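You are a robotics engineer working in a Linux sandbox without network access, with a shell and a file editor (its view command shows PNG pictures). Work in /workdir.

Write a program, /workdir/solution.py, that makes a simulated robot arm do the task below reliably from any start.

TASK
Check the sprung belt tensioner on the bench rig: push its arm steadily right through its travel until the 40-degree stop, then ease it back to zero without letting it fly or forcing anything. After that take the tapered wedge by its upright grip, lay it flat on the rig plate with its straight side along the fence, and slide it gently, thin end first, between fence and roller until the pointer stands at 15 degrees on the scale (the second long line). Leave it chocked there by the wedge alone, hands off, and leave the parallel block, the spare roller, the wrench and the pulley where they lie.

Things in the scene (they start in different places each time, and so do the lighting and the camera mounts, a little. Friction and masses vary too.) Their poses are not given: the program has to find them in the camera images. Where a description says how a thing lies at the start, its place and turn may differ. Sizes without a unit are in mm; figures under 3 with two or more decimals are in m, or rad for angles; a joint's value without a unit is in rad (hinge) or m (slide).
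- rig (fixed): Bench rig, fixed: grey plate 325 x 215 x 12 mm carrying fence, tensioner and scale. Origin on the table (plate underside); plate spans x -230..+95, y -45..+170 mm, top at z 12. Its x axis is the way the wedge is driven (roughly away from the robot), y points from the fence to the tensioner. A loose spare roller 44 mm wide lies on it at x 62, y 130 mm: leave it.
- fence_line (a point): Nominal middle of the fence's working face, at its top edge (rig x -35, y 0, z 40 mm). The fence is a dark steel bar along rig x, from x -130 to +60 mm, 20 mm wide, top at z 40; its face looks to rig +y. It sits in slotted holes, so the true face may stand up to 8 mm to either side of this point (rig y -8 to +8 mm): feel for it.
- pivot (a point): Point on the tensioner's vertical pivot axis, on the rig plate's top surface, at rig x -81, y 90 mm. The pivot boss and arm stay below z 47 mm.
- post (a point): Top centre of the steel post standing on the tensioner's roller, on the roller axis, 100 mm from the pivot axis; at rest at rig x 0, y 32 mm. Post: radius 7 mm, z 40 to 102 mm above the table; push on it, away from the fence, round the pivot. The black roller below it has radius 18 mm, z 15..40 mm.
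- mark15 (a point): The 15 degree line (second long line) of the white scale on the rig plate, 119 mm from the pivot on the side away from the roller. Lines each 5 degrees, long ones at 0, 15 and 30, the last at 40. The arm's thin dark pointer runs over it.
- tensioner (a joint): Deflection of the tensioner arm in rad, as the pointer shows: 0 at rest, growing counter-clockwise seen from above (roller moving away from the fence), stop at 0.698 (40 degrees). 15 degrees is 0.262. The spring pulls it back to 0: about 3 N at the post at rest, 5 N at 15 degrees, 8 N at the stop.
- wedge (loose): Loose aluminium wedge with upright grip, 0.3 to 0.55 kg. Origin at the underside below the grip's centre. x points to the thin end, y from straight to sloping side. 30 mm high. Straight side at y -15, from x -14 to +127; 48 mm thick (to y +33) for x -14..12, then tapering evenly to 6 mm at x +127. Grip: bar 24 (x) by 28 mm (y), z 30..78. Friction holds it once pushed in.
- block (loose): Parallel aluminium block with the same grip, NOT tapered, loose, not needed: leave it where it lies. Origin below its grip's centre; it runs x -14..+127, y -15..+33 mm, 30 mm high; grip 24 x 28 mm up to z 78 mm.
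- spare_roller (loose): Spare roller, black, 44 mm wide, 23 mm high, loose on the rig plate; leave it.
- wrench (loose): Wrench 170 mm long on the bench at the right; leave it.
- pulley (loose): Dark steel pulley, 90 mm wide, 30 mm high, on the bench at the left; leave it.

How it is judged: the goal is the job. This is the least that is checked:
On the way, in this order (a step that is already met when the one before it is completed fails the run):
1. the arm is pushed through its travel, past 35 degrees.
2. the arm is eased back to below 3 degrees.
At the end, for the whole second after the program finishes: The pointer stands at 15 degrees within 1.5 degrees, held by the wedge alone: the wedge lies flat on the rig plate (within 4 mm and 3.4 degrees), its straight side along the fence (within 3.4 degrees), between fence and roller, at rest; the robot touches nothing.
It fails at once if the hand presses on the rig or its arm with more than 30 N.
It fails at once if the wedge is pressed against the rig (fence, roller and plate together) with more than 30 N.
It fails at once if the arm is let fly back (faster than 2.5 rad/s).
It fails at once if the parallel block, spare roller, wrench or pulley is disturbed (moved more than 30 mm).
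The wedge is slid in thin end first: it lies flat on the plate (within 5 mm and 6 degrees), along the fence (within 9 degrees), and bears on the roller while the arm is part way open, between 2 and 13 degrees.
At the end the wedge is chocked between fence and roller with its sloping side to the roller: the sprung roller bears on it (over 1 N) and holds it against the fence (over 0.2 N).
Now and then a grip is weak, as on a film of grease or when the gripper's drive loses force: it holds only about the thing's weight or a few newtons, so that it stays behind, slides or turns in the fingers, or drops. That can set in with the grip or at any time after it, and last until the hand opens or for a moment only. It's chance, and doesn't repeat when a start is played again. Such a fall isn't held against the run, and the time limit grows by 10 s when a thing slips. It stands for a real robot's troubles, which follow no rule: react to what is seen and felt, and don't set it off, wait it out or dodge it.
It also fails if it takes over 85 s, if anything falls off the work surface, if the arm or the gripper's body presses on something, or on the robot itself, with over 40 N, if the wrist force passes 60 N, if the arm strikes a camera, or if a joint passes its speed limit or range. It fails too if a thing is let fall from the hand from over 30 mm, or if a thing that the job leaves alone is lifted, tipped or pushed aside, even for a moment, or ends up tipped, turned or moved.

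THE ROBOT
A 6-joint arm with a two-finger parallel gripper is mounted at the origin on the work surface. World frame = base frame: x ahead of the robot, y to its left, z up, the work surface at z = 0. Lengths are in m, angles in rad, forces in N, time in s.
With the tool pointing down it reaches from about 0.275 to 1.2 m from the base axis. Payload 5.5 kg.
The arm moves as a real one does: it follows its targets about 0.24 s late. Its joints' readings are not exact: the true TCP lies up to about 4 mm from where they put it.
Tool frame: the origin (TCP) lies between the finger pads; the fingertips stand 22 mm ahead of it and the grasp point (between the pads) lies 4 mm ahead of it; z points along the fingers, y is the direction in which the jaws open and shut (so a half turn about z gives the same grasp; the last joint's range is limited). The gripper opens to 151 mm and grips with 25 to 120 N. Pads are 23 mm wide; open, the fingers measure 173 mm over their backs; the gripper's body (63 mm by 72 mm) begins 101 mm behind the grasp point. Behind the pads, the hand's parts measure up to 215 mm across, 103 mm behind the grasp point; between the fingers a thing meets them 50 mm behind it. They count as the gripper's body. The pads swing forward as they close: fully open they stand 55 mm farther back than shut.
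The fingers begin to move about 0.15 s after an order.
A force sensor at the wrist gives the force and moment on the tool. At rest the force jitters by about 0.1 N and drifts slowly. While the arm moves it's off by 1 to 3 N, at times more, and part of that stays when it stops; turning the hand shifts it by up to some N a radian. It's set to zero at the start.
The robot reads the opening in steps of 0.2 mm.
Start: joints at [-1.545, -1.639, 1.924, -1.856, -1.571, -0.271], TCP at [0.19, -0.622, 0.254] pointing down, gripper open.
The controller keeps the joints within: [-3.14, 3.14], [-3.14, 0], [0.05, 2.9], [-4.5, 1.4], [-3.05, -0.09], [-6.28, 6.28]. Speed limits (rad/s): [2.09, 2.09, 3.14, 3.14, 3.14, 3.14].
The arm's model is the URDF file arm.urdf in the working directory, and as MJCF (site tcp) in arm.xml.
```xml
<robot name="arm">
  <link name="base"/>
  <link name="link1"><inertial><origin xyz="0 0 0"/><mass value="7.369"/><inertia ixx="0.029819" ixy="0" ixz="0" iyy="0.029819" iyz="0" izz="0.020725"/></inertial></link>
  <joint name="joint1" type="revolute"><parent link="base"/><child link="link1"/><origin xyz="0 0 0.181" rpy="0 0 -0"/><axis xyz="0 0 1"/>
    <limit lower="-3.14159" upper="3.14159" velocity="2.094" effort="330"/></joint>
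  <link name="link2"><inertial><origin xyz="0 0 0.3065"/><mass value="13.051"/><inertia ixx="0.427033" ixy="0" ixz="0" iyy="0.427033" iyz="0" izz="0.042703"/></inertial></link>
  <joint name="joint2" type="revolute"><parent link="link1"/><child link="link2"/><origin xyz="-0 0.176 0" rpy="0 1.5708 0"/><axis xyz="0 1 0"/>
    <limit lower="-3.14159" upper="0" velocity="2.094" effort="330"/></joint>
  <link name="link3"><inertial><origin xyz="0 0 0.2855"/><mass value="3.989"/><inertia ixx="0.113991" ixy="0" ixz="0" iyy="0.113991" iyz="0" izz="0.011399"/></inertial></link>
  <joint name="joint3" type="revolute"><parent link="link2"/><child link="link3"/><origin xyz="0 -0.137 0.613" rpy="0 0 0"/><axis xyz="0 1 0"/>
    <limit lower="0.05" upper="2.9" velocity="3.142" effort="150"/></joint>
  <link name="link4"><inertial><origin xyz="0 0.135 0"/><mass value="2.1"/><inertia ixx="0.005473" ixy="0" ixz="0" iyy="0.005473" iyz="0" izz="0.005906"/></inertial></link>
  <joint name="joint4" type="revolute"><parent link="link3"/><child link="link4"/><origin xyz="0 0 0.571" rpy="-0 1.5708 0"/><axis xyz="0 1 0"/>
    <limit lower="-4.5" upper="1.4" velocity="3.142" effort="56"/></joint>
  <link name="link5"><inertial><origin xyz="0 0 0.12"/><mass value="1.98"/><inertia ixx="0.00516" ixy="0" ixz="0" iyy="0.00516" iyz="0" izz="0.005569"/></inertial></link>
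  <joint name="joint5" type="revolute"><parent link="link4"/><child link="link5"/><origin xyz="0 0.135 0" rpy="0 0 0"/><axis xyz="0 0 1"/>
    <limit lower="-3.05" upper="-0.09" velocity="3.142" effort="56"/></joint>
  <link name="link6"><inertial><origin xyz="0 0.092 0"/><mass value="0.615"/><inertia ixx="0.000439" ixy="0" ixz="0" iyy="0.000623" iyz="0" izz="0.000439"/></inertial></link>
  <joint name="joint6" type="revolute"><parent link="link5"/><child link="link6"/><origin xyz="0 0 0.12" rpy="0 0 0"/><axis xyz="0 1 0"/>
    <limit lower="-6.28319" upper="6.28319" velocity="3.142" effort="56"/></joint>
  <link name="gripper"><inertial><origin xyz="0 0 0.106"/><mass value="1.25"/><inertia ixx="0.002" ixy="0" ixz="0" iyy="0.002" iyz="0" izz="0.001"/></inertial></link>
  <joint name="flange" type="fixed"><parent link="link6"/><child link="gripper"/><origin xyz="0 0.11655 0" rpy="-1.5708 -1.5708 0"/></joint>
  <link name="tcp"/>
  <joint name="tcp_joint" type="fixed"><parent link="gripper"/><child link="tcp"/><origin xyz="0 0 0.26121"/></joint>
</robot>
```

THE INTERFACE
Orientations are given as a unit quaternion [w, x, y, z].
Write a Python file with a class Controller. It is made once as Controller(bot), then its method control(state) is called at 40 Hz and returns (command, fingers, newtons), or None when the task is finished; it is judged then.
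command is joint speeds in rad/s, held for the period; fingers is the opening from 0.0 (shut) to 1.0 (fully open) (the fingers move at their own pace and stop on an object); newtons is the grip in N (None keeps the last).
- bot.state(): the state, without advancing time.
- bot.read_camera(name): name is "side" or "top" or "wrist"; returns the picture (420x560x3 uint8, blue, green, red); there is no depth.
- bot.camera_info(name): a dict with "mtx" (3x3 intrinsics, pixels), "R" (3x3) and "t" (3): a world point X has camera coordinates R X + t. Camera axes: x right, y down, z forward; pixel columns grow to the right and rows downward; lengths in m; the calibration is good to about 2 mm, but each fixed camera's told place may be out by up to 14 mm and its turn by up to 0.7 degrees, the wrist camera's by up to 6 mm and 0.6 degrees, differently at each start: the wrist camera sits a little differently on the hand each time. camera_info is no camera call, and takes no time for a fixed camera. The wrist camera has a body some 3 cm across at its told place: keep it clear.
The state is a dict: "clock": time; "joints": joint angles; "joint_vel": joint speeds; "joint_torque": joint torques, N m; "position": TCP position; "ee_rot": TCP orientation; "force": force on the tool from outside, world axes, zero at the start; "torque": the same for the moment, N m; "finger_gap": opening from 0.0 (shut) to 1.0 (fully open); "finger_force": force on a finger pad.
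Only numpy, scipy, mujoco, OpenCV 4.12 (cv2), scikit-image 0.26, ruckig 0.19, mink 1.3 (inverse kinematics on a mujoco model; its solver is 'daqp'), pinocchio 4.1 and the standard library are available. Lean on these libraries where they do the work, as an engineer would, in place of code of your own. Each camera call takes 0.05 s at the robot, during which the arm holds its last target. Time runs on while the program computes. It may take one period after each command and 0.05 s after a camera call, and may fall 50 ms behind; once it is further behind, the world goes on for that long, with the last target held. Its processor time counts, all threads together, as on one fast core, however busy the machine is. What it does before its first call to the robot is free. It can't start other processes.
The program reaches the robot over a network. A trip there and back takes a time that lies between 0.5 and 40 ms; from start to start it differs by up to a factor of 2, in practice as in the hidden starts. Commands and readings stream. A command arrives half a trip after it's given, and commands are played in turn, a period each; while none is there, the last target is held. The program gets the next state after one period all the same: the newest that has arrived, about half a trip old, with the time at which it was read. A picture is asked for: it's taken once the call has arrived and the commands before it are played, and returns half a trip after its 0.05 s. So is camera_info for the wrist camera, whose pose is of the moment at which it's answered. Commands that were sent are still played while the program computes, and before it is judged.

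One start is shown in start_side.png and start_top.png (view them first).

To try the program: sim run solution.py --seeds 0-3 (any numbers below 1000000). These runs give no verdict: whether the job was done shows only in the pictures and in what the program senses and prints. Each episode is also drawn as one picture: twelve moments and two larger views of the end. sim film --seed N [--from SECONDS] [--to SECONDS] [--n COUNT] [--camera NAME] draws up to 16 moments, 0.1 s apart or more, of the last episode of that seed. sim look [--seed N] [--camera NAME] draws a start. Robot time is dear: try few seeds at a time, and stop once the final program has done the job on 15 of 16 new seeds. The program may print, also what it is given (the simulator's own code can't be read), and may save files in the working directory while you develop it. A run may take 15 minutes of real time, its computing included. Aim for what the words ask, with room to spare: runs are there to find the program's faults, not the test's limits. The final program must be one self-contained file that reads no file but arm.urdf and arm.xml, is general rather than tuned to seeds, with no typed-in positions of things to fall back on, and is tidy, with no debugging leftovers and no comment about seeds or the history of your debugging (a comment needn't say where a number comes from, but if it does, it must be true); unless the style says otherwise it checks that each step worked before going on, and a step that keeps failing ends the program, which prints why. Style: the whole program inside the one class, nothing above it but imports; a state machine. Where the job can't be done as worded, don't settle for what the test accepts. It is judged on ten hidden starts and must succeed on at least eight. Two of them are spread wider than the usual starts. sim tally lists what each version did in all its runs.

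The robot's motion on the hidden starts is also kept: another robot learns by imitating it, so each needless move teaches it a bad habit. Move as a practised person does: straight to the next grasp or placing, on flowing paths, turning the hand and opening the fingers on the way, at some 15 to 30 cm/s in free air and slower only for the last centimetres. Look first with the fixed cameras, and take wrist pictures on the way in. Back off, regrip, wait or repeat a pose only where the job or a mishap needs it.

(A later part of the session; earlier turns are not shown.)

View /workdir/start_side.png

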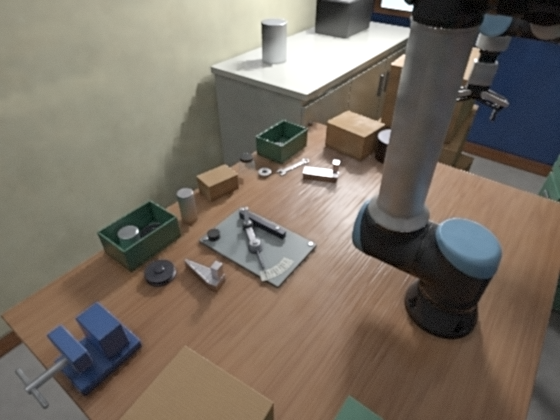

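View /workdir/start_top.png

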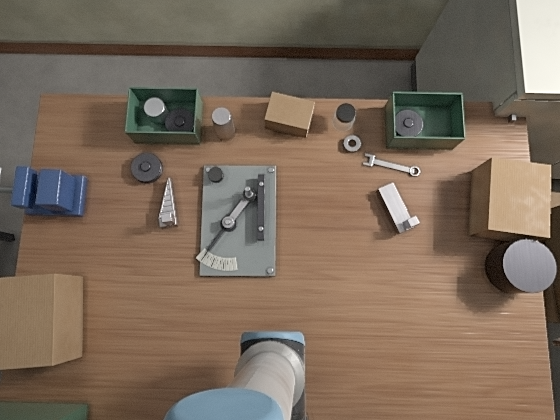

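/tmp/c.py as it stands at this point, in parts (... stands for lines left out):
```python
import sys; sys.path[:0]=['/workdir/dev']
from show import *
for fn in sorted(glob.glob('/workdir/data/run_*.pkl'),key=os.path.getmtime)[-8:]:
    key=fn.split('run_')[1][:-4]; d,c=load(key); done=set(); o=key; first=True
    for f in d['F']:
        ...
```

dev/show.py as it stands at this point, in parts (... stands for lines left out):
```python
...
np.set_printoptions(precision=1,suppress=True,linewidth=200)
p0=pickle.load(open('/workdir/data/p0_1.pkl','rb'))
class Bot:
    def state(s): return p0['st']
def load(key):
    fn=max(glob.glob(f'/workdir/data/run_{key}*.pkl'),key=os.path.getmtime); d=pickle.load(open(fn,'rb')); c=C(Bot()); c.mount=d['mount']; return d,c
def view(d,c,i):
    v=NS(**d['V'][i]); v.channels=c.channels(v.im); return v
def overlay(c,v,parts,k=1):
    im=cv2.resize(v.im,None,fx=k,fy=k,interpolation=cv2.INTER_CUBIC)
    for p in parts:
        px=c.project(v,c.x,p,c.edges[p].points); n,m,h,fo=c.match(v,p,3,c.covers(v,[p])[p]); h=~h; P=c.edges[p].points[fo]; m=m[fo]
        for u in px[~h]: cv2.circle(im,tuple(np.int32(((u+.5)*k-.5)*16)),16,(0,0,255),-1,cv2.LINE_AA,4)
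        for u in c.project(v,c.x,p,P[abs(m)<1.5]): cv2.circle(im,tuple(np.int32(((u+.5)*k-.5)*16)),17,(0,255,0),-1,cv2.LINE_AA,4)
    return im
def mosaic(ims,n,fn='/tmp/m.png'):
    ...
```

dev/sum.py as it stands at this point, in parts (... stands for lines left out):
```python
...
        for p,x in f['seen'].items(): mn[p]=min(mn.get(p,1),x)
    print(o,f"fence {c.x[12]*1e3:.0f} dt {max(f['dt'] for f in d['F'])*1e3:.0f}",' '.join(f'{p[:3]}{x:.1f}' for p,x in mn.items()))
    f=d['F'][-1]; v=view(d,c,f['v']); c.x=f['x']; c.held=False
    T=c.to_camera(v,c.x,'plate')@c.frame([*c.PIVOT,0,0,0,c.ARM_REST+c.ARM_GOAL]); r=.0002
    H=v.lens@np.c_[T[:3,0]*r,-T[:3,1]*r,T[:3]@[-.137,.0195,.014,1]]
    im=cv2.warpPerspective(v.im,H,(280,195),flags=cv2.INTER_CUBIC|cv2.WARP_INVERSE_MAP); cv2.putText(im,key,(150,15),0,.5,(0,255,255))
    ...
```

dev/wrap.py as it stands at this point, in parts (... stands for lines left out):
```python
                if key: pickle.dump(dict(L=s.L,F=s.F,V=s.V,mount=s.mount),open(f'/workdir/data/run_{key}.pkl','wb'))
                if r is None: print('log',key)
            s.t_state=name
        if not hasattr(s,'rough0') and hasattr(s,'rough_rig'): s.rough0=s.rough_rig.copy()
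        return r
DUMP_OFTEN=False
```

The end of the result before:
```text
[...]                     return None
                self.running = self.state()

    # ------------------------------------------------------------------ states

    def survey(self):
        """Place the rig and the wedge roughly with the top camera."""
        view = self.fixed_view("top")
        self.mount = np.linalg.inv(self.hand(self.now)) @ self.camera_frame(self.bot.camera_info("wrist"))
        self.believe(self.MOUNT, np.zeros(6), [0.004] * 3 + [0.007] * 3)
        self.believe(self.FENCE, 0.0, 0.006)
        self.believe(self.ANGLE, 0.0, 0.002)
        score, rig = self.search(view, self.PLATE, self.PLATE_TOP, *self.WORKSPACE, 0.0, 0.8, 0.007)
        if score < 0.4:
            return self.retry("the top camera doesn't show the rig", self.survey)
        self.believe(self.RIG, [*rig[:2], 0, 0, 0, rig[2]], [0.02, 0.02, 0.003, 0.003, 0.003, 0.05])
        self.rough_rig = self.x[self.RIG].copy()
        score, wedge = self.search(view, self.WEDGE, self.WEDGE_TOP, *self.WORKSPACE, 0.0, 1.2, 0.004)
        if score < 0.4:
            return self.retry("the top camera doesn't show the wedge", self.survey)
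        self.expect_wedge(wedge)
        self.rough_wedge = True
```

```bash
cd /workdir; python3 - <<'E'
import pickle,glob,numpy as np
o=[]
for f in sorted(glob.glob('data/run_*')):
    L=pickle.load(open(f,'rb'))['L']; Fz=np.array([l['st']['force'][2] for l in L]); m=np.convolve(Fz,np.ones(3)/3)[:len(Fz)]
    a=[m[i]-l['tare'][2] for i,l in enumerate(L) if l['state']=='lay_down' and l['st']['position'][2]>0.083 and len(l['tare'])==6]
    b=[m[i]-l['tare'][2] for i,l in enumerate(L) if l['state'] in('approach_wedge','approach_post') and l['st']['position'][2]<0.125 and l['pose'][2]<l['st']['position'][2]-.003 and len(l['tare'])==6]
    if a: o.append((round(max(a),1),round(max(b),1)))
print(np.array(o).T)
E
cat > solution.py <<'E'
from collections import deque
from types import SimpleNamespace

import cv2
import mink
import mujoco
import numpy as np
import ruckig
from scipy.interpolate import CubicHermiteSpline
from scipy.spatial.transform import Rotation


class Controller:
    """Checks a sprung belt tensioner, then chocks it at 15 degrees with a wedge.

    A state machine. Each state is a generator method that yields once per control period and
    returns the next state, or None to end:

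        survey > approach_post > push_arm > ease_back > approach_wedge > grip > carry
               > lay_down > feel_fence > slide > release

    After a slip or a fall, put_down, find_wedge and stand_up lead back to approach_wedge. A wedge
    that is gripped again beside the fence goes by straighten instead of carry and lay_down.

    The top camera places things roughly. Wrist pictures then refine one Gaussian estimate of the
    scene and of the camera's mount, by fitting model edges. A hand pose is (x, y, z, yaw, lean about
    x, lean about y); without lean the hand points down. Units are m, rad, N and s.
    """

    DT = 0.025
    LEAD = 0.1                      # targets run this far ahead, to cancel part of the arm's lag
    JOINT_SPEED = 1.7
    TRIES = 4                       # how often any one kind of mishap is tolerated
    WORKSPACE = (0.55, 0.0), (0.33, 0.6)    # centre and half size of the area that is searched

    # Rig, in its own frame.
    PLATE = np.array([[-0.230, -0.045], [0.095, -0.045], [0.095, 0.170], [-0.230, 0.170]])
    PLATE_TOP = 0.012
    PIVOT = np.array([-0.0814, 0.090])
    ARM_LENGTH = 0.100
    ARM_REST = np.radians(-35.5)    # heading from pivot to roller at zero deflection
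    ARM_STOP = np.radians(40)
    ARM_GOAL = np.radians(15)
    ROLLER_RADIUS = 0.018
    LAY_X = -0.158                  # where the wedge is laid down, its tip short of the roller
    LAY_GAP = 0.004                 # and how far from the fence

    # Wedge, in its own frame.
    WEDGE = np.array([[-0.014, -0.015], [0.127, -0.015], [0.127, -0.009], [0.012, 0.033], [-0.014, 0.033]])
    WEDGE_TOP = 0.030
    SLOPE_NORMAL = np.array([0.042, 0.115]) / np.hypot(0.042, 0.115)
    GRIP_WIDTH = 0.024

    # Hand.
    FULL_OPENING = 0.151
    WORKING_OPENING = 0.058
    GRIP_FORCE = 70
    PUSH_LEVER = 0.34               # from the force sensor down to the post
    WEDGE_LEVER = 0.38              # and down to the held wedge's sides
    PLATE_LOAD = 2.5                # how hard the sliding wedge leans on the plate
    FENCE_LOAD = 1.5                # and how much the hand adds to the roller's push on the fence
    PUSH_OFFSET = 0.0185            # from the post's axis to the TCP: post radius and half a pad
    PUSH_Z = 0.098
    CLEAR_Z = 0.140                 # TCP height at which the fingertips clear the post
    TRAVEL_Z = 0.200
    GRIP_Z = 0.060                  # TCP above the wedge's underside
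    CARRY_Z = 0.062                 # wedge's underside while it crosses the fence and the arm
    SQUARE = np.array([[0, 1, 0, 0], [1, 0, 0, 0], [0, 0, -1, 0], [0, 0, 0, 1.0]])  # tool axes <> a held wedge's

    # Layout of the estimate. A six-vector is a shift followed by a rotation vector.
    MOUNT = slice(0, 6)             # error of the wrist camera's mount
    RIG = slice(6, 12)
    FENCE = 12                      # offset of the fence's face
    ANGLE = 13                      # deflection of the tensioner
    PIECE = slice(14, 20)           # the wedge, in the world or, while held, in the hand
    SWAY = slice(20, 26)            # error of the hand's pose in one picture
    SIZE = 26
    PIXEL_NOISE = 1.5

    def __init__(self, bot):
        cv2.setNumThreads(1)
        self.bot = bot
        model = mujoco.MjModel.from_xml_path("arm.xml")
        self.arm = mink.Configuration(model)
        self.task = mink.FrameTask("tcp", "site", position_cost=1.0, orientation_cost=1.0)
        speeds = {model.joint(i).name: self.JOINT_SPEED for i in range(model.njnt)}
        self.limits = [mink.ConfigurationLimit(model), mink.VelocityLimit(model, speeds)]

        self.lies = self.model_lies()
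        self.upright = self.lie = self.lies[0]
        self.edges = self.model_edges()
        self.x, self.cov = np.zeros(self.SIZE), np.eye(self.SIZE)
        self.rough_rig = None       # the rig's place when the wedge's was last guessed
        self.rough_wedge = True     # the wedge's place is only a guess
        self.tips_seen = False

        self.swing = 0.0            # arm angle that the pushing hand is at
        self.stop_felt = False
        self.held = False
        self.seat = np.zeros(6)     # the wedge in the hand, as it was gripped
        self.sag = 0.0              # how much lower it hangs now
        self.floor = 0.0            # TCP height at which it rests on what is below
        self.grip_feel = None       # gap and pad force while it was last known to be held well
        self.searches = 0
        self.mishaps = {}

        self.now = bot.state()
        self.wrenches, self.tare = deque(maxlen=8), np.zeros(6)
        self.arm.update(np.array(self.now["joints"]))
        hand = self.hand(self.now)
        wrist = bot.camera_info("wrist")
        self.mount, self.lens = np.linalg.solve(hand, self.camera_frame(wrist)), np.array(wrist["mtx"])
        self.pose = np.r_[hand[:3, 3], np.arctan2(hand[1, 0], hand[0, 0]), 0, 0]
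        self.last_pose, self.velocity = self.pose.copy(), np.zeros(6)
        self.strokes = []
        self.opening = 0.0

        self.state = self.survey
        self.running = self.state()

    def control(self, state):
        self.now = state
        self.wrenches.append(np.r_[state["force"], state["torque"]])
        while self.state is not None:
            try:
                next(self.running)
            except StopIteration as finished:
                self.state = finished.value
                self.running = self.state() if self.state else None
            else:
                return self.drive(), self.opening / self.FULL_OPENING, self.GRIP_FORCE
        return None

    def retry(self, reason, state):
        """Go on to the state that mends a mishap, or end the program if the mishap keeps coming back."""
        self.mishaps[reason] = self.mishaps.get(reason, 0) + 1
        if self.mishaps[reason] > self.TRIES:
            print(f"Giving up: {reason}.")
            return None
        print(f"At {self.now['clock']:.1f} s {reason}; trying again.")
        return state

    # ------------------------------------------------------------------ states of the job

    def survey(self):
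        """Place the rig and the wedge roughly with the top camera."""
        view = self.fixed_view("top")
        self.believe(self.MOUNT, np.zeros(6), [0.004] * 3 + [0.007] * 3)
        self.believe(self.FENCE, 0.0, 0.006)
        self.believe(self.ANGLE, 0.0, 0.002)
        score, rig = self.search(view, self.PLATE, self.PLATE_TOP, *self.WORKSPACE, 0.0, 0.8, 0.008, "grey")
        if score < 0.4:
            return self.retry("the top camera doesn't show the rig", self.survey)
        self.believe(self.RIG, [*rig[:2], 0, 0, 0, rig[2]], [0.02, 0.02, 0.003, 0.003, 0.003, 0.05])
        self.rough_rig = rig[:2]
        score, wedge = self.search(view, self.WEDGE, self.WEDGE_TOP, *self.WORKSPACE, 0.0, 1.2, 0.004)
        if score < 0.4:
            return self.retry("the top camera doesn't show the wedge", self.survey)
        self.expect_wedge(wedge)
        yield
        return self.approach_post

    def approach_post(self):
        """Bring the shut fingers down behind the post, measuring camera and rig on the way."""
        self.opening = 0.0
        self.swing = np.radians(-7)
        self.go(self.at_height(self.push_pose(self.swing), 0.22))
        yield from self.until_left(0.5)
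        view = self.wrist_view()
        self.tips_seen = self.tips_seen or self.fit(view, ["fingertips"], (24, 8, 3))["all"] > 0.6
        self.fit(view, ["plate"], (45, 20, 6, 3))
        self.descend_to(self.push_pose(self.swing))
        yield from self.until_below(0.18)
        seen = self.fit(self.wrist_view(), ["plate", "scale", "fence", "arm"], (14, 6, 3))
        if not self.tips_seen or min(seen.values()) < 0.4:
            self.brake()
            return self.retry("the wrist camera doesn't show rig and fingers clearly", self.approach_post)
        self.x[self.PIECE][:2] += self.x[self.RIG][:2] - self.rough_rig     # the top camera's error
        self.rough_rig = self.x[self.RIG][:2].copy()
        self.go(self.push_pose(self.swing), speed=0.1)
        if not (yield from self.land(0.1)):
            return self.retry("the fingers came down on the rig", self.approach_post)
        return self.push_arm

    def push_arm(self):
        """Push the post round the pivot until the stop is felt."""
        self.take_tare()
        self.stop_felt = False
        rate, spring = 0.0, 0.0
        while self.swing < self.ARM_STOP + np.radians(5):
            push = -self.side_force(self.PUSH_LEVER) @ [np.cos(self.pose[3]), np.sin(self.pose[3])]
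            if self.swing < self.ARM_STOP - np.radians(3):
                spring += 0.3 * (push - spring)
            elif push > spring + 2.5:
                self.stop_felt = spring > 3
                break
            if push > 16:
                break
            to_go = self.ARM_STOP - np.radians(1) - self.swing
            rate = min(rate + 1.2 * self.DT, 0.35, 0.06 + 4.0 * max(to_go, 0))
            self.swing_by(rate * self.DT)
            yield
        return self.ease_back

    def ease_back(self):
        """Let the spring return the arm against the fingers, then lift them clear of the post."""
        rate = 0.05
        while self.swing > np.radians(-4):
            rate = min(rate + 1.0 * self.DT, 0.35, 0.18 + 1.5 * max(self.swing, 0))
            self.swing_by(-rate * self.DT)
            yield
        self.go(self.at_height(self.push_pose(np.radians(-8)), self.TRAVEL_Z), speed=0.2)
        yield from self.until_above(self.CLEAR_Z)
        if not self.stop_felt:
            return self.retry("the tensioner's stop wasn't felt at 40 degrees", self.approach_post)
        if not abs(self.read_angle(self.wrist_view(), 0.0)) < np.radians(2):
            return self.retry("the tensioner wasn't seen back at zero", self.approach_post)
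        return self.approach_wedge

    def approach_wedge(self):
        """Come down round the wedge's grip, measuring the wedge on the way."""
        self.go(self.at_height(self.grip_pose(), self.goal()[2]))
        self.opening = self.WORKING_OPENING
        yield from self.until_left(0.5)
        self.go(self.at_height(self.goal(), self.grip_pose()[2] + 0.08), speed=0.1)
        while self.strokes and np.linalg.norm(self.now["position"][:2] - self.goal()[:2]) > 0.035:
            yield
        view = self.wrist_view()
        if self.rough_wedge:
            x, y, z, _, _, yaw = self.x[self.PIECE]
            _, place = self.search(view, self.WEDGE, z + self.WEDGE_TOP, (x, y), (0.045, 0.045), yaw, 0.2, 0.003)
            self.expect_wedge(place)
            self.rough_wedge = False
        if not self.sees_wedge(view, (8, 4, 3)):
            return self.retry("the wedge isn't where it was seen", self.find_wedge)
        self.descend_to(self.grip_pose())
        yield from self.until_below(self.grip_pose()[2] + 0.06)
        if not self.sees_wedge(self.wrist_view(), (6, 3)):
            return self.retry("the wedge isn't where it was seen", self.find_wedge)
        self.go(self.grip_pose(), speed=0.1)
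        if not (yield from self.land(0.05)):
            return self.retry("the fingers came down on the wedge", self.find_wedge)
        return self.grip

    def grip(self):
        """Close the fingers on the grip, their jaws along the wedge."""
        self.opening = 0.0
        gaps = deque(maxlen=4)
        for tick in range(50):
            yield
            gaps.append(self.gap())
            if tick == 8:                           # at rest, the pads not yet touching
                self.take_tare()
            if tick > 12 and np.ptp(gaps) < 0.0005:
                break
        if abs(self.gap() - self.GRIP_WIDTH) > 0.004:
            return self.retry("the fingers didn't close on the wedge's grip", self.find_wedge)
        then = self.stand_up if self.lie is not self.upright else self.straighten if self.in_lane() else self.carry
        wedge = self.frame(self.x[self.PIECE]) @ self.lie.frame
        self.seat = np.r_[0, np.linalg.solve(self.hand(self.now) @ self.SQUARE, wedge)[1:3, 3], self.lie.roll, 0, 0]
        self.believe(self.PIECE, self.seat, [0.0005, 0.001, 0.001, 0.01, 0.005, 0.003])
        self.held, self.lie, self.floor, self.sag = True, self.upright, self.pose[2], 0.0
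        self.grip_feel = self.gap(), self.now["finger_force"]
        return then

    def carry(self):
        """Lift the wedge and bring it over its place beside the fence, passing behind the post."""
        z = max(self.CARRY_Z + self.GRIP_Z, self.pose[2] + 0.045)
        self.go(self.at_height(self.pose, z), speed=0.15)
        yield from self.until_above(z - 0.02)
        view = self.wrist_view()
        if self.slipped(view):
            self.brake()
            return self.retry("the wedge slipped in the fingers", self.put_down)
        self.sees_wedge(view, (3,))                 # the jaws square the wedge, which shows the camera's roll
        self.floor = self.x[self.RIG][2] + self.PLATE_TOP - self.seat[2]
        side = self.in_rig(self.pose)[1] - self.in_rig(self.lane_pose(self.LAY_X, self.LAY_GAP, z))[1]
        self.go(self.lane_pose(self.LAY_X, self.LAY_GAP + np.clip(side, -0.11, 0.11), z), speed=0.25)
        for lead in (0.5, 0.3):
            yield from self.until_left(lead)
            slipped = self.dropped() or self.slipped(self.wrist_view())
            if slipped and not self.dropped():
                self.go(self.at_height(self.goal(), z + self.sag), speed=0.15)
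                yield from self.until_left(0.2)
                self.go(self.lane_pose(self.LAY_X - 0.01, 0.015, self.goal()[2]), speed=0.15)
            if slipped:
                return self.retry("the wedge slipped in the fingers", self.put_down)
            self.go(self.lane_pose(self.LAY_X, self.LAY_GAP, z), speed=0.2)
        return self.lay_down

    def lay_down(self):
        """Lower the wedge beside the fence until the plate is felt."""
        place = self.lane_pose(self.LAY_X, self.LAY_GAP, self.floor + 0.002 + max(self.sag, 0.001))
        self.go(self.at_height(place, self.goal()[2]), speed=0.1)
        self.go(place, speed=0.07)
        if not (yield from self.land(0.05)):
            yield from self.pause(0.2)
            if self.slipped(self.wrist_view()):
                return self.retry("the wedge slipped in the fingers", self.put_down)
            if self.lift_force() > 2.5:
                return self.retry("the wedge came down on something", self.carry)
            return self.retry("the grip felt unsure", self.lay_down)
        if not (yield from self.touch_down(0.004, 1.8, 0.008)):
            return self.retry("the plate wasn't felt", self.put_down)
        return self.feel_fence

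    def feel_fence(self):
        """Move the wedge sideways on the plate until the fence is felt above the plate's friction."""
        expected = self.in_rig(self.lane_pose(0, 0, 0))[1]
        while self.fence_force() < 1.5 + 0.5 * np.clip(self.lift_force(), 1, 4):
            if self.in_rig(self.pose)[1] < expected - 0.006:
                return self.retry("the fence wasn't felt", self.put_down)
            self.creep(0, -0.005, self.comply()[1])
            yield
        self.halt()
        return self.slide

    def slide(self):
        """Slide the wedge along the fence, leaning on it lightly, until the pointer shows the goal."""
        speed = 0.0
        end = self.wedge_travel(self.ARM_GOAL)
        for look_at in (0.02, 0.005, 0):
            while abs(to_go := end - self.in_rig(self.pose)[0]) > look_at + 1e-6:
                if abs(self.gap() - self.GRIP_WIDTH) > 0.004:
                    return self.retry("the wedge slipped in the fingers", self.put_down)
                if np.linalg.norm(self.side_force(self.WEDGE_LEVER)) > 14:
                    self.halt()
                    return self.retry("the wedge jammed", self.put_down)
                speed = min(speed + 0.08 * self.DT, 0.04, np.sqrt(0.1 * abs(to_go)), abs(to_go) / self.DT)
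                self.creep(np.sign(to_go) * speed, *self.comply())
                yield
            if look_at:
                view = self.wrist_view()
                here = self.in_rig(view.hand[:3, 3])[0]
                angle = self.read_angle(view, self.angle_at(here))
                if angle > np.radians(2):
                    end = here + self.wedge_travel(self.ARM_GOAL) - self.wedge_travel(angle)
        yield from self.pause(0.1)                  # the arm catches up
        return self.release

    def release(self):
        """Let go, lift the hand away and check that the wedge alone holds the pointer at the goal."""
        yield from self.let_go()
        self.go(self.at_height(self.pose, 0.16), speed=0.15)
        yield from self.until_left(0)
        view = self.wrist_view()
        angle = self.read_angle(view, self.ARM_GOAL)
        if not self.sees_wedge(view, (8, 4, 3)):
            return self.retry("the wedge isn't where it was let go", self.find_wedge)
        gap = self.in_rig(self.x[self.PIECE])[1] + self.WEDGE[0, 1] - self.x[self.FENCE]
        if abs(gap) > 0.003 or abs(self.x[self.PIECE][5] - self.x[self.RIG][5]) > np.radians(2):
            return self.retry("the wedge doesn't lie along the fence", self.approach_wedge)
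        if not abs(angle - self.ARM_GOAL) < np.radians(1):
            return self.retry("the pointer wasn't seen at 15 degrees", self.approach_wedge)
        print(f"Done: the wedge holds the pointer at {np.degrees(angle):.1f} degrees.")
        return None

    # ------------------------------------------------------------------ states that mend mishaps

    def put_down(self):
        """Lower a wedge that isn't held properly until it rests, let go and rise for a fresh grip."""
        yield from self.until_left(0)
        if self.pose[2] > self.floor + 0.002 and not self.dropped():
            self.slipped(self.wrist_view())
            yield from self.set_down()
        if self.dropped():
            return self.find_wedge
        yield from self.let_go()
        self.go(self.at_height(self.pose, max(self.pose[2], self.floor + 0.08)), speed=0.15)
        yield from self.until_left(0)
        self.rough_wedge = True
        return self.approach_wedge

    def find_wedge(self):
        """Open the hand, rise, and look for the wedge below it, whichever way it now lies."""
        self.brake()
        if self.held:
            yield from self.let_go()
        self.opening = self.WORKING_OPENING
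        self.searches += 1
        self.go(self.at_height(self.goal(), 0.19 + 0.04 * min(self.searches, 4)), speed=0.2)
        yield from self.until_above(self.CLEAR_Z)
        self.opening = 0.9 * self.FULL_OPENING      # out of the camera's way
        centre = (self.frame(self.x[self.PIECE]) @ [0.04, 0, 0, 1])[:2]
        yaw = self.goal()[3]
        self.go(np.r_[centre - 0.035 * np.array([np.cos(yaw), np.sin(yaw)]), self.goal()[2], yaw, 0, 0])
        yield from self.until_left(0)
        yield from self.pause(0.2)
        view = self.wrist_view()
        finds = [(*self.search(view, lie.outline[:, :2], lie.outline[:, 2].mean() + self.PLATE_TOP / 2, centre,
                               (0.16, 0.16), self.x[self.RIG][5], np.pi, 0.004), lie) for lie in self.lies]
        for _, place, self.lie in sorted(finds, key=lambda find: -find[0]):
            for level in (True, False):
                self.expect_wedge(place, level)
                if self.sees_wedge(view, (12, 6, 4, 3), 0.7) and np.linalg.norm(self.grip_pose()[4:]) < 0.9:
                    self.searches = 0
                    self.rough_wedge = False
                    return self.approach_wedge if self.lie is self.upright else self.approach_fallen
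        self.lie = self.upright
        self.expect_wedge([*centre, yaw - np.pi / 2])
        return self.retry("the wedge can't be made out", self.find_wedge)

    def approach_fallen(self):
        """Come down, the hand leaning, round the grip of a wedge that lies on its side."""
        self.opening = self.WORKING_OPENING
        self.go(self.at_height(self.grip_pose(), self.CLEAR_Z + 0.02))
        yield from self.until_left(0.2)
        self.go(self.at_height(self.goal(), self.grip_pose()[2] + 0.015), speed=0.12)
        if (yield from self.land(0.1)):
            self.go(self.grip_pose(), speed=0.015)
            if (yield from self.land(0)):
                return self.grip
        return self.retry("the fingers came down on something", self.find_wedge)

    def stand_up(self):
        """Turn the wedge upright in the air and set it down beside the fence, to be gripped from above."""
        wedge = self.frame(self.x[self.RIG]) @ self.frame(
            [self.LAY_X - 0.01, self.x[self.FENCE] + 0.03, self.PLATE_TOP, 0, 0, 0])
        place = self.pose_of(wedge @ np.linalg.inv(self.frame(self.seat)) @ self.SQUARE)
        self.go(self.at_height(self.pose, 0.19), speed=0.15)
        yield from self.until_left(0.2)
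        self.go(self.at_height(place, 0.19), speed=0.25)
        yield from self.until_left(0.1)
        self.floor = place[2]
        if not self.dropped():
            yield from self.set_down()
        return self.find_wedge

    def straighten(self):
        """Turn a wedge that was gripped beside the fence parallel to it, without lifting it."""
        self.tare[2] -= self.PLATE_LOAD             # the tare was taken with the plate bearing the wedge
        x, y, _ = self.in_rig(self.pose)
        gap = y - self.in_rig(self.lane_pose(x, 0, 0))[1]
        self.go(self.lane_pose(x, np.clip(gap, 0, self.LAY_GAP), self.floor), speed=0.02)
        while self.strokes:
            self.creep(0, 0, self.comply()[1])
            yield
        return self.feel_fence

    # ------------------------------------------------------------------ steps shared by states

    def land(self, lead):
        """Play a descent nearly to its end. False, with the hand halted, if it meets something or the grip changes."""
        self.take_tare()
        while self.time_left() > lead:
            if self.lift_force() > (3.5 if self.held else 6) or self.held and self.grip_changed():
                self.halt()
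                return False
            yield
        return True

    def touch_down(self, speed, force, overrun):
        """Creep down until the held wedge bears on something. False if it doesn't by the floor's height."""
        self.take_tare()
        while self.lift_force() < force:
            if self.dropped() or self.pose[2] < self.floor - overrun:
                return False
            self.creep(0, 0, -speed)
            yield
        self.halt()
        self.floor = self.pose[2]
        return True

    def set_down(self):
        """Lower the held wedge straight down until it rests."""
        self.go(self.at_height(self.goal(), min(self.goal()[2], self.floor + self.sag + 0.008)), speed=0.07)
        if (yield from self.land(0)):
            yield from self.touch_down(0.007, 2.5, 0.005)

    def let_go(self):
        """Open the fingers clear of the grip."""
        wedge = self.hand(self.now) @ self.SQUARE @ self.frame(self.x[self.PIECE])
        self.held = False
        self.expect_wedge([*wedge[:2, 3], np.arctan2(wedge[1, 0], wedge[0, 0])])
        self.opening = 0.046
        for _ in range(40):
            if self.gap() > self.opening - 0.012:
                break
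            yield

    def dropped(self):
        return self.held and self.gap() < self.GRIP_WIDTH - 0.006

    def grip_changed(self):
        gap, force = self.grip_feel
        return abs(self.gap() - gap) > 0.0015 or abs(self.now["finger_force"] - force) > 0.25 * self.GRIP_FORCE

    def slipped(self, view):
        """Whether a picture shows that the wedge has left its seat in the fingers. Also notes its sag."""
        before = self.x, self.cov
        fits = []
        for deviation, gates in (([0.0007, 0.0015, 0.002, 0.015, 0.01, 0.005], (4, 3)),
                                 ([0.001, 0.003, 0.01, 0.08, 0.04, 0.02], (10, 5, 3)),
                                 ([0.001, 0.003, 0.02, 0.08, 0.04, 0.02], (24, 10, 5, 3))):
            self.x, self.cov = before[0].copy(), before[1].copy()
            self.believe(self.PIECE, self.seat, deviation)
            share = self.fit(view, self.lie.parts, gates)["all"]
            fits.append((share if fits else share + 0.15, self.x[self.PIECE]))      # no slip is the likelier
            if share > 0.75:
                break
        self.x, self.cov = before
        share, place = max(fits, key=lambda fit: fit[0])
        seen = share > 0.55
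        self.sag = np.clip(self.seat[2] - self.corners(place)[:, 2].min(), 0, 0.05) if seen else 0.04
        self.grip_feel = self.gap(), self.now["finger_force"]
        moved = np.abs(place - self.seat)
        return self.dropped() or not seen or moved[:3].max() > 0.004 or moved[3:].max() > 0.06

    def sees_wedge(self, view, gates, share=0.55):
        """Refine the wedge's pose. An upright one must show its sloping side, which the parallel block lacks."""
        seen = self.fit(view, self.lie.parts, gates)
        return seen["all"] > share and seen.get("slope", 1) > 0.4

    def read_angle(self, view, expected):
        """The tensioner's deflection in a wrist picture, or nan if it can't be made out."""
        self.x[self.SWAY] = 0
        cover = self.covers(view)["arm"]
        votes = {}
        for angle in expected + np.radians(np.arange(-9, 9.1, 1.5)):
            self.x[self.ANGLE] = angle
            *_, found = self.match(view, "arm", 2, cover)
            votes[angle] = found.sum()
        self.believe(self.ANGLE, max(votes, key=votes.get), 0.03)
        seen = self.fit(view, ["plate", "scale", "arm"], (5, 3, 2))
        return self.x[self.ANGLE] if min(seen["arm"], seen["all"]) > 0.5 else np.nan

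    # ------------------------------------------------------------------ geometry of the job

    def rig_axes(self):
        return Rotation.from_euler("z", self.x[self.RIG][5]).as_matrix()

    def in_rig(self, point):
        return (point[:3] - self.x[self.RIG][:3]) @ self.rig_axes()

    def rig_pose(self, xy, z, yaw):
        """World pose of the upright hand over a point of the rig."""
        point = self.x[self.RIG][:3] + self.rig_axes() @ [*xy, 0]
        return np.array([*point[:2], z, self.x[self.RIG][5] + yaw, 0, 0])

    @staticmethod
    def at_height(pose, z):
        return np.r_[pose[:2], z, pose[3:]]

    def roller(self, angle):
        heading = self.ARM_REST + angle
        return self.PIVOT + self.ARM_LENGTH * np.array([np.cos(heading), np.sin(heading)])

    def push_pose(self, angle):
        """Hand pose at which the side of the shut fingers holds the arm at an angle."""
        yaw = self.ARM_REST + angle + np.pi / 2
        behind = self.PUSH_OFFSET * np.array([np.cos(yaw), np.sin(yaw)])
        return self.rig_pose(self.roller(angle) - behind, self.PUSH_Z, yaw)

    def grip_pose(self):
        return self.pose_of(self.frame(self.x[self.PIECE]) @ self.lie.grip)

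    def lane_pose(self, x, gap, z):
        """Hand pose that holds the wedge parallel to the fence, a gap away from it."""
        y = self.x[self.FENCE] + gap - self.WEDGE[0, 1] - self.x[self.PIECE][1]
        return self.rig_pose((x, y), z, np.pi / 2 - self.x[self.PIECE][5])

    def in_lane(self):
        """Whether the loose wedge lies flat on the plate beside the fence, thin end first."""
        x, y, z = self.in_rig(self.x[self.PIECE])
        pose = self.grip_pose()
        return (-0.21 < x < 0.02 and 0.01 < y - self.x[self.FENCE] < 0.045 and z < self.PLATE_TOP + 0.005
                and abs(pose[3] - self.x[self.RIG][5] - np.pi / 2) < 0.2 and not pose[4:].any())

    def corners(self, place):
        """The corners of the wedge's underside."""
        return (np.c_[self.WEDGE, np.zeros(5), np.ones(5)] @ self.frame(place).T)[:, :3]

    def wedge_travel(self, angle):
        """Rig x of the wedge when, lying against the fence, it holds the arm at an angle."""
        on_slope = self.WEDGE[3] + [0, self.x[self.FENCE] - self.WEDGE[0, 1]]
        return ((self.roller(angle) - on_slope) @ self.SLOPE_NORMAL - self.ROLLER_RADIUS) / self.SLOPE_NORMAL[0]

    def angle_at(self, x):
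        angles = np.linspace(0, np.radians(25), 11)
        return np.interp(x, [self.wedge_travel(angle) for angle in angles], angles)

    # ------------------------------------------------------------------ motion

    def go(self, target, speed=0.28, flying_start=False):
        """Add a straight, smooth stroke ending at a pose. Strokes that overlap in time blend."""
        delta = target - self.goal()
        length = max(np.linalg.norm(delta[:3]), 0.2 * abs(delta[3]), 0.4 * np.linalg.norm(delta[4:]), 1e-6)
        request, profile = ruckig.InputParameter(1), ruckig.Trajectory(1)
        request.current_velocity, request.target_position = [speed * flying_start], [length]
        request.max_velocity, request.max_acceleration, request.max_jerk = [speed], [0.7], [4.0]
        ruckig.Ruckig(1).calculate(request, profile)
        self.strokes.append(SimpleNamespace(way=delta / length, length=length, profile=profile, time=0.0, done=0.0))

    def descend_to(self, target):
        """Head down to a pose, lining up over it first."""
        self.go(self.at_height(target, self.goal()[2]), speed=0.15)
        self.go(target, speed=0.11)

    def goal(self):
        return self.pose + sum(s.way * (s.length - s.done) for s in self.strokes)

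    def time_left(self):
        return max((s.profile.duration - s.time for s in self.strokes), default=0.0)

    def until_left(self, seconds):
        """Play the strokes until this much of their time is left, or until the wedge falls."""
        while self.time_left() > seconds and not self.dropped():
            yield

    def until_below(self, z):
        while self.strokes and self.pose[2] > z:
            yield

    def until_above(self, z):
        while self.strokes and self.pose[2] < z:
            yield

    def pause(self, seconds):
        for _ in range(round(seconds / self.DT)):
            yield

    def brake(self):
        """Drop all strokes and come smoothly to rest."""
        self.strokes = []
        speed = np.linalg.norm(self.velocity[:3])
        if speed > 0.02:
            self.go(self.pose + np.r_[self.velocity[:3], 0, 0, 0] * (0.09 + speed / 1.4), speed, flying_start=True)

    def halt(self):
        """Drop all strokes and hold the hand where it is now."""
        self.strokes = []
        self.pose[:3] = self.now["position"]
        self.last_pose, self.velocity = self.pose.copy(), np.zeros(6)

    def swing_by(self, step):
        self.pose += self.push_pose(self.swing + step) - self.push_pose(self.swing)
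        self.swing += step

    def creep(self, *velocity):
        """Move for one period at a velocity given in the rig's axes."""
        self.pose[:3] += self.rig_axes() @ velocity * self.DT

    def comply(self):
        """Sideways and upward speeds that keep the wedge leaning lightly on fence and plate."""
        sideways = 0.0004 * (self.fence_force() - self.FENCE_LOAD)
        upward = 0.0003 * (self.lift_force() - self.PLATE_LOAD)
        if self.pose[2] > self.floor + 0.001 and self.lift_force() < 8:     # sensor drift must not lift it off
            upward = min(upward, 0)
        return np.clip([sideways, upward], -0.004, 0.004)

    def drive(self):
        """Advance the strokes by one period and give the joint speeds that follow the pose."""
        for stroke in self.strokes:
            stroke.time = min(stroke.time + self.DT, stroke.profile.duration)
            done = stroke.profile.at_time(stroke.time)[0][0]
            self.pose += stroke.way * (done - stroke.done)
            stroke.done = done
        self.strokes = [s for s in self.strokes if s.time < s.profile.duration]
        self.velocity = (self.pose - self.last_pose) / self.DT
        self.last_pose = self.pose.copy()
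        ahead = self.pose + self.LEAD * self.velocity
        turn = mink.SO3.exp(np.r_[ahead[4:], 0]) @ mink.SO3.from_z_radians(ahead[3]) @ mink.SO3.from_x_radians(np.pi)
        self.task.set_target(mink.SE3.from_rotation_and_translation(turn, ahead[:3]))
        speeds = mink.solve_ik(self.arm, [self.task], self.DT, "daqp", damping=1e-8, limits=self.limits)
        self.arm.integrate_inplace(speeds, self.DT)
        return speeds

    # ------------------------------------------------------------------ touch

    def take_tare(self):
        self.tare = np.mean(self.wrenches, axis=0)

    def lift_force(self):
        return np.mean([wrench[2] for wrench in self.wrenches][-3:]) - self.tare[2]

    def side_force(self, lever):
        """Level force acting a lever's length below the sensor, from its moment, which is far less noisy."""
        moment = (self.wrenches[-1] - self.tare)[3:]
        return np.array([-moment[1], moment[0]]) / lever

    def fence_force(self):
        return self.side_force(self.WEDGE_LEVER) @ self.rig_axes()[:2, 1]

    def gap(self):
        return self.now["finger_gap"] * self.FULL_OPENING

    # ------------------------------------------------------------------ frames

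    @staticmethod
    def transform(rotation, shift):
        matrix = np.eye(4)
        matrix[:3, :3], matrix[:3, 3] = rotation, shift
        return matrix

    def frame(self, six):
        return self.transform(cv2.Rodrigues(np.array(six[3:], float))[0], six[:3])

    def hand(self, state):
        return self.transform(Rotation.from_quat(state["ee_rot"], scalar_first=True).as_matrix(), state["position"])

    def camera_frame(self, info):
        return np.linalg.inv(self.transform(info["R"], info["t"]))

    def pose_of(self, hand):
        """The pose of a hand frame, with the yaw that is nearest to the one for sliding. A slight lean is dropped."""
        lean, _ = Rotation.align_vectors([-hand[:3, 2]], [[0, 0, 1]])
        jaws = lean.inv().apply(hand[:3, 1]) @ self.rig_axes()
        yaw = self.x[self.RIG][5] + np.pi / 2 + np.arctan2(jaws[1], jaws[0])
        return np.r_[hand[:3, 3], yaw, lean.as_rotvec()[:2] * (lean.magnitude() > 0.05)]

    # ------------------------------------------------------------------ models

    def model_lies(self):
        """The ways the wedge can rest: upright, on its straight side, on its sloping side.

        Each gives, in a level frame on the support, the wedge's frame, the outline of what faces up and
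        the hand's frame for gripping. The hand is rolled about its jaws, to reach a fallen wedge from above.
        """
        def lie(parts, frame, outline, roll):
            grip = self.frame([0, 0.0135 * np.sign(roll), self.GRIP_Z, -roll, 0, 0]) @ self.SQUARE
            return SimpleNamespace(parts=parts, frame=frame, roll=roll, grip=frame @ grip,
                                   outline=outline @ frame[:3, :3].T + frame[:3, 3])

        straight_down = self.frame([0, 0, -self.WEDGE[0, 1], np.pi / 2, 0, 0])
        slope_down = (self.frame([0, 0, self.WEDGE[3] @ self.SLOPE_NORMAL, -np.pi / 2, 0, 0])
                      @ self.frame([0, 0, 0, 0, 0, np.arctan2(*self.SLOPE_NORMAL)]))
        slope_side = np.array([[127, -9, 0], [12, 33, 0], [-14, 33, 0], [-14, 33, 30], [-11, 14, 31], [-11, 14, 77],
                               [11, 14, 77], [11, 14, 31], [12, 33, 30], [127, -9, 30]]) / 1000
        straight_side = np.array([[-14, -15, 0], [127, -15, 0], [127, -15, 30], [11, -15, 30], [11, -14, 77],
                                  [-11, -14, 77], [-13, -15, 30]]) / 1000
        return [lie(["wedge", "slope", "grip"], np.eye(4), np.c_[self.WEDGE, np.full(5, self.WEDGE_TOP)], 0.0),
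                lie(["slope side"], straight_down, slope_side, np.radians(55)),
                lie(["straight side"], slope_down, straight_side, np.radians(-55))]

    @staticmethod
    def along(start, end, spacing):
        """Evenly spaced points on a segment, and its direction at each."""
        span = np.subtract(end, start)
        length = np.linalg.norm(span)
        count = max(round(length / spacing), 1)
        return start + np.outer((np.arange(count) + 0.5) / count, span), np.tile(span / length, (count, 1))

    def model_edges(self):
        """Sample points on the edges that the wrist camera can see, each part in the frame of its body.

        The dimensions are those of the outlines as they show in pictures. An edge runs with the part on
        its left, seen from above, and its sign says whether the part is brighter or darker than its surround.
        The arm is read from its bright bar, washer and post: the dark pointer merges with its shadow.
        """
        def line(start, end, z, sign, spacing):
            return *self.along([*start, z], [*end, z], spacing), sign

        def path(corners, sign, spacing):
            return [(*self.along(a, b, spacing), sign) for a, b in zip(corners, corners[1:])
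                    if np.linalg.norm((b - a)[:2]) > 0.005 or sign < 0]

        def loop(corners, spacing):
            return path(np.vstack([corners, corners[0]]), 1, spacing)

        def arc(centre, radius, z, sign, degrees=(0, 360), count=20):
            turns = np.radians(np.linspace(*degrees, count, endpoint=False))
            outward = np.c_[np.cos(turns), np.sin(turns), np.zeros(count)]
            return [*centre, z] + radius * outward, np.cross([0, 0, 1], outward), sign

        roller, top = (self.ARM_LENGTH, 0), self.WEDGE_TOP
        tips = np.array([[11.5, 10.5, 2], [11.5, 10.3, 19], [11.5, -10.3, 19], [11.5, -10.5, 2]]) / 1000
        grip = np.array([[-11, -13, 78], [11, -13, 78], [11, 13, 78], [-11, 13, 78]]) / 1000
        parts = {
            "fingertips": ("hand", "light", path(tips, -1, 0.002)),
            "plate": ("rig", "grey", loop(np.c_[self.PLATE, np.full(4, self.PLATE_TOP)], 0.012)),
            "scale": ("rig", "light", [arc(self.PIVOT, 0.0984, 0.0135, -1, (168, 188), 8),
                                       arc(self.PIVOT, 0.1338, 0.0135, 1, (148, 188), 12),
                                       arc(self.PIVOT, 0.0163, 0.039, 1)]),
            "fence": ("fence", "light", [line((-0.125, -0.0195), (0.055, -0.0195), 0.040, -1, 0.008),
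                                         line((0.055, 0), (-0.125, 0), self.PLATE_TOP, -1, 0.008)]),
            "arm": ("arm", "light", [line((0.026, -0.009), (0.078, -0.009), 0.0285, 1, 0.004),
                                     line((0.078, 0.0097), (0.026, 0.0097), 0.0285, 1, 0.004),
                                     arc(roller, 0.011, 0.042, 1), arc(roller, 0.0062, 0.102, 1)]),
            "wedge": ("wedge", "metal", [line((0.016, -0.0153), (0.122, -0.0153), top, 1, 0.005),
                                         line((0.1268, -0.014), (0.1268, -0.010), top, 1, 0.002),
                                         line((0.010, 0.033), (-0.012, 0.033), top, 1, 0.004),
                                         line((-0.0131, 0.031), (-0.0131, 0.012), top, 1, 0.004)]),
            "slope": ("wedge", "metal", [line((0.124, -0.0075), (0.014, 0.0327), top, 1, 0.005)]),
            "grip": ("wedge", "metal", loop(grip, 0.004)),
            **{lie.parts[0]: ("wedge", "metal", loop(lie.outline, 0.005)) for lie in self.lies[1:]},
        }
        return {name: SimpleNamespace(body=body, channel=channel,
                                      points=np.vstack([points for points, _, _ in edges]),
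                                      directions=np.vstack([directions for _, directions, _ in edges]),
                                      signs=np.concatenate([np.full(len(points), sign) for points, _, sign in edges]))
                for name, (body, channel, edges) in parts.items()}

    # ------------------------------------------------------------------ sight

    @staticmethod
    def channels(picture):
        """Brightness, greyness (the wood is orange, the parts are grey) and their sum, relative to the local light."""
        blue, green, red = cv2.split(cv2.GaussianBlur(picture.astype(np.float32), (0, 0), 0.8))
        level = cv2.blur(green, (21, 21)) + 12
        light, grey = green / level, -2 * np.abs(red - blue) / level
        return {"light": light, "grey": grey, "metal": light + grey}

    def fixed_view(self, name):
        picture, info = self.bot.read_camera(name), self.bot.camera_info(name)
        return SimpleNamespace(channels=self.channels(picture), lens=np.array(info["mtx"]),
                               camera=self.camera_frame(info))

    def wrist_view(self):
        """A wrist picture, with the hand's pose at the start of the 0.05 s that the call takes."""
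        before = self.bot.state()
        picture = self.bot.read_camera("wrist")
        after = self.bot.state()
        joints = CubicHermiteSpline([before["clock"], after["clock"]], [before["joints"], after["joints"]],
                                    [before["joint_vel"], after["joint_vel"]])(after["clock"] - 0.05)
        hand = mink.Configuration(self.arm.model, joints).get_transform_frame_to_world("tcp", "site").as_matrix()
        velocity = np.subtract(after["position"], before["position"]) / (after["clock"] - before["clock"])
        return SimpleNamespace(channels=self.channels(picture), lens=self.lens, hand=hand, velocity=velocity,
                               gap=self.gap(), camera=hand @ self.mount @ self.frame(self.x[self.MOUNT]))

    def believe(self, part, value, deviation):
        """Replace a part of the estimate by a fresh guess."""
        index = np.atleast_1d(np.arange(self.SIZE)[part])
        self.x[index] = value
        self.cov[index, :] = self.cov[:, index] = 0
        self.cov[index, index] = np.square(deviation)

    def expect_wedge(self, place, level=True):
        """Guess that the loose wedge is at about (x, y, yaw): level on table or plate, or else leaning."""
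        on_rig = np.array([self.in_rig(corner)[:2] for corner in self.corners([*place[:2], 0, 0, 0, place[2]])])
        on_plate = ((on_rig > self.PLATE[0]) & (on_rig < self.PLATE[2])).all(axis=1).mean()
        z = self.x[self.RIG][2] + self.PLATE_TOP * (round(on_plate) if level else on_plate)
        height, tilt = (0.0007, 0.003) if level else (0.01, 0.2)
        self.believe(self.PIECE, [*place[:2], z, 0, 0, place[2]], [0.01, 0.01, height, tilt, tilt, 0.1])
        link = np.eye(self.SIZE)                    # rig and wedge share the table's uncertain height
        link[self.PIECE.start + 2, self.RIG.start + 2] = 1
        self.cov = link @ self.cov @ link.T

    def search(self, view, outline, z, centre, reach, yaw, yaw_reach, cell, channel="metal"):
        """Best score (0 to 1) and (x, y, yaw) of a grey outline lying level at height z, near a place.

        The weakest long side and the filling count heavily, so that block and wrench can't pass for the wedge.
        """
        size = np.linalg.norm(outline, axis=1).max()
        margin = int(size / cell) + 2
        nx, ny = (2 * np.array(reach) / cell).astype(int) + 1
        corner = np.array(centre) - reach
        to_camera = np.linalg.inv(view.camera)[:3]
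        warp = view.lens @ np.c_[to_camera[:, :2] * cell, to_camera @ [*(corner - margin * cell), z, 1]]
        grey, plan = (cv2.warpPerspective(view.channels[name], warp, (nx + 2 * margin, ny + 2 * margin),
                                          flags=cv2.INTER_LINEAR | cv2.WARP_INVERSE_MAP,
                                          borderMode=cv2.BORDER_REPLICATE) for name in ("grey", channel))
        slope_y, slope_x = np.gradient(cv2.GaussianBlur(plan, (0, 0), 0.8))
        strength = np.hypot(slope_x, slope_y) + 0.04
        slope_x, slope_y = slope_x / strength, slope_y / strength
        solid = np.clip(1.6 + 2 * grey, 0, 1)
        sides = [self.along(a, b, size / 10) for a, b in zip(outline, np.roll(outline, -1, axis=0))
                 if np.linalg.norm(b - a) > 0.005]
        rim = np.vstack([points for points, _ in sides])
        filling = 0.7 * rim[::2] + 0.3 * outline.mean(axis=0)

        def mean_at(image, points):
            cells = np.rint(points / cell).astype(int) + margin
            return sum(image[row:row + ny, column:column + nx] for column, row in cells) / len(points)

        best = -1.0, None
        for angle in yaw + np.linspace(-yaw_reach, yaw_reach, int(yaw_reach * size / cell) * 2 + 1):
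            turn = np.array([[np.cos(angle), -np.sin(angle)], [np.sin(angle), np.cos(angle)]])
            overall, weakest = 0, 1
            for points, directions in sides:
                dx, dy = (turn @ directions[0]).tolist()
                inward = slope_y * dx - slope_x * dy
                support = mean_at(inward * np.abs(inward), points @ turn.T)
                overall += support * (len(points) / len(rim))
                if len(points) > 5:
                    weakest = np.minimum(weakest, support)
            _, score, _, where = cv2.minMaxLoc((overall + weakest) / 2 * mean_at(solid, filling @ turn.T))
            if score > best[0]:
                best = score, np.r_[corner + np.array(where) * cell, angle]
        return best

    def to_camera(self, view, x, body):
        """Transform from a body's frame to the wrist camera's, for an estimate x."""
        if body == "hand":
            in_hand = np.eye(4)
        elif body == "wedge" and self.held:
            in_hand = self.SQUARE @ self.frame(x[self.PIECE])
        else:
            world = self.frame(x[self.PIECE if body == "wedge" else self.RIG])
            if body == "fence":
                world = world @ self.frame([0, x[self.FENCE], 0, 0, 0, 0])
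            if body == "arm":
                world = world @ self.frame([*self.PIVOT, 0, 0, 0, self.ARM_REST + x[self.ANGLE]])
            in_hand = np.linalg.solve(view.hand @ self.frame(x[self.SWAY]), world)
        return np.linalg.solve(self.mount @ self.frame(x[self.MOUNT]), in_hand)

    def project(self, view, x, body, points):
        matrix = view.lens @ self.to_camera(view, x, body)[:3]
        image = points @ matrix[:, :3].T + matrix[:, 3]
        return image[:, :2] / image[:, 2:]

    def covers(self, view):
        """For each body, a mask of the picture's rim and of what the hand or the held wedge hides of it."""
        rim = np.pad(np.zeros(np.subtract(view.channels["light"].shape, 8), np.uint8), 4, constant_values=1)
        half = view.gap / 2
        back = 0.055 * (view.gap / self.FULL_OPENING) ** 3      # the pads swing back as they open
        finger = np.array([[0.012, half - 0.005, 0.023 - back], [0.012, half + 0.016, 0.023 - back],
                           [0.014, half + 0.018, -0.010 - back], [0.014, half + 0.046, -0.010 - back],
                           [0.014, half / 2 + 0.05, -0.120], [0.014, 0, -0.120], [-0.012, half - 0.005, -0.010 - back]])
        hand = rim.copy()
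        for side in (1, -1):
            cv2.fillPoly(hand, [self.project(view, self.x, "hand", finger * [1, side, 1]).astype(np.int32)], 1)
        load = hand.copy()
        if self.held:
            top = self.project(view, self.x, "wedge", self.upright.outline).astype(np.int32)
            cv2.polylines(cv2.fillPoly(load, [top], 1), [top], True, 1, 8)
        return {"hand": rim, "wedge": hand, "rig": load, "fence": load, "arm": load}

    def match(self, view, part, gate, cover):
        """Look for a part's edges within a gate (pixels) of where the estimate puts them.

        Returns for each sample point its normal and misfit in the picture, and whether it's visible and found.
        """
        edge = self.edges[part]
        pixels = self.project(view, self.x, edge.body, edge.points)
        tangents = self.project(view, self.x, edge.body, edge.points + 1e-4 * edge.directions) - pixels
        tangents /= np.linalg.norm(tangents, axis=1, keepdims=True)
        normals = tangents[:, ::-1] * [-1, 1]
        steps = np.arange(-gate - 2, gate + 3)
        profiles = 0
        for aside in (-1.5, 0, 1.5):
            grid = ((pixels + aside * tangents)[:, None] + steps[:, None] * normals[:, None]).astype(np.float32)
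            profiles += cv2.remap(view.channels[edge.channel], grid, None, cv2.INTER_LINEAR,
                                  borderMode=cv2.BORDER_REPLICATE) / 3
        contrast = (profiles[:, :-2] - profiles[:, 2:]) * edge.signs[:, None]
        inner, middle, outer, steps = contrast[:, :-2], contrast[:, 1:-1], contrast[:, 2:], steps[2:-2]
        peaks = middle * (middle > np.maximum(np.maximum(inner, outer), 0.05))
        best = np.arange(len(pixels)), np.argmax(peaks * np.exp(-0.5 * (steps / gate) ** 2), axis=1)
        bend = np.maximum(2 * middle - inner - outer, 1e-6)
        misfits = (steps + np.clip(0.5 * (outer - inner) / bend, -0.5, 0.5))[best]
        spots = np.clip([pixels, pixels + misfits[:, None] * normals], 0, np.subtract(cover.shape[::-1], 1)).astype(int)
        hidden = cover[spots[..., 1], spots[..., 0]] > 0
        return normals, misfits, ~hidden[0], ~hidden.any(axis=0) & (peaks[best] > 0)

    def image_motion(self, view, edge):
        """How an edge's points move in the picture per unit of each estimated value."""
        base = self.project(view, self.x, edge.body, edge.points)
        motion = np.zeros((len(base), 2, self.SIZE))
        for index in np.delete(np.arange(self.SIZE), self.RIG if edge.body == "wedge" else self.PIECE):
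            nudged = self.x.copy()
            nudged[index] += 1e-6
            motion[..., index] = (self.project(view, nudged, edge.body, edge.points) - base) / 1e-6
        return motion

    def fit(self, view, parts, gates):
        """Update the estimate from one wrist picture: a robust iterated Kalman step on edge positions.

        Returns for each part, and for "all", the share of its visible edge points that agree with the result.
        """
        self.believe(self.SWAY, np.zeros(6), [0.0005 + 0.006 * np.linalg.norm(view.velocity)] * 3 + [0.0015] * 3)
        prior, information = self.x.copy(), np.linalg.inv(self.cov)
        motion = np.concatenate([self.image_motion(view, self.edges[part]) for part in parts])
        covers = self.covers(view)
        for gate in gates:
            matches = [self.match(view, part, gate, covers[self.edges[part].body]) for part in parts]
            normals, misfits, visible, found = map(np.concatenate, zip(*matches))
            slopes = np.einsum("pik,pi->pk", motion, normals)
            step = np.zeros(self.SIZE)
            for scale in np.geomspace(gate, max(gate / 6, 0.7), 6):
                weights = found / (1 + ((misfits - slopes @ step) / scale) ** 2) ** 2 / self.PIXEL_NOISE ** 2
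                posterior = information + slopes.T @ (weights[:, None] * slopes)
                step = np.linalg.solve(posterior, slopes.T @ (weights * misfits) + information @ (prior - self.x))
            self.x += step
        self.cov = np.linalg.inv(posterior)
        blur = 0 if self.held else 8 * np.linalg.norm(view.velocity[:2])
        agree = found & (np.abs(misfits - slopes @ step) < 1.5 + blur)
        owner = np.repeat(parts, [len(self.edges[part].points) for part in parts])
        seen = {part: agree[owner == part].sum() / max(visible[owner == part].sum(), 6) for part in parts}
        return {**seen, "all": agree.sum() / max(visible.sum(), 6)}
E
python3 - <<'E'
s=open('/workdir/dev/show.py').read()
s=s.replace("    def state(s): return p0['st']\n","    def state(s): return p0['st']\n    def camera_info(s,n): return p0[n][1]\n")
s=s.replace("px=c.project(v,c.x,p,","b=c.edges[p].body; px=c.project(v,c.x,b,").replace("c.covers(v,[p])[p]","c.covers(v)[b]").replace("c.project(v,c.x,p,P","c.project(v,c.x,b,P")
open('/workdir/dev/show.py','w').write(s)
s=open('/workdir/dev/sum.py').read().replace("c.x,'plate')","c.x,'rig')"); open('/workdir/dev/sum.py','w').write(s)
s=open('/workdir/dev/wrap.py').read().replace("hasattr(s,'rough_rig')","s.rough_rig is not None"); open('/workdir/dev/wrap.py','w').write(s)
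E
cat > /tmp/c.py <<'E'
import sys; sys.path[:0]=['/workdir/dev']
from show import *
np.set_printoptions(precision=3)
ims=[]
for k in ('0.640_','0.584_0','0.591_'):
    d,c=load(k)
    for i in [i for i,v in enumerate(d['V']) if v['state']=='find_wedge'][:4]:
        f=[f for f in d['F'] if f['v']==i][0]; v=view(d,c,i); c.x=f['x0'].copy(); c.cov=f['c0'].copy(); c.held=False
        a=np.arctan2(v.hand[1,0],v.hand[0,0]); centre=v.hand[:2,3]+.035*np.array([np.cos(a),np.sin(a)])
        finds=[(*c.search(v,lie.outline[:,:2],lie.outline[:,2].mean()+.006,centre,(.16,.16),c.x[11],np.pi,.004),lie) for lie in c.lies]
        _,place,c.lie=max(finds,key=lambda f:f[0]); c.expect_wedge(place); seen=c.fit(v,c.lie.parts,(12,6,4,3))
        print(k,[round(f[0],2) for f in finds],seen['all'],c.x[14:20],c.grip_pose()); ims.append(overlay(c,v,c.lie.parts))
mosaic(ims,4)
E
python3 /tmp/c.py
```

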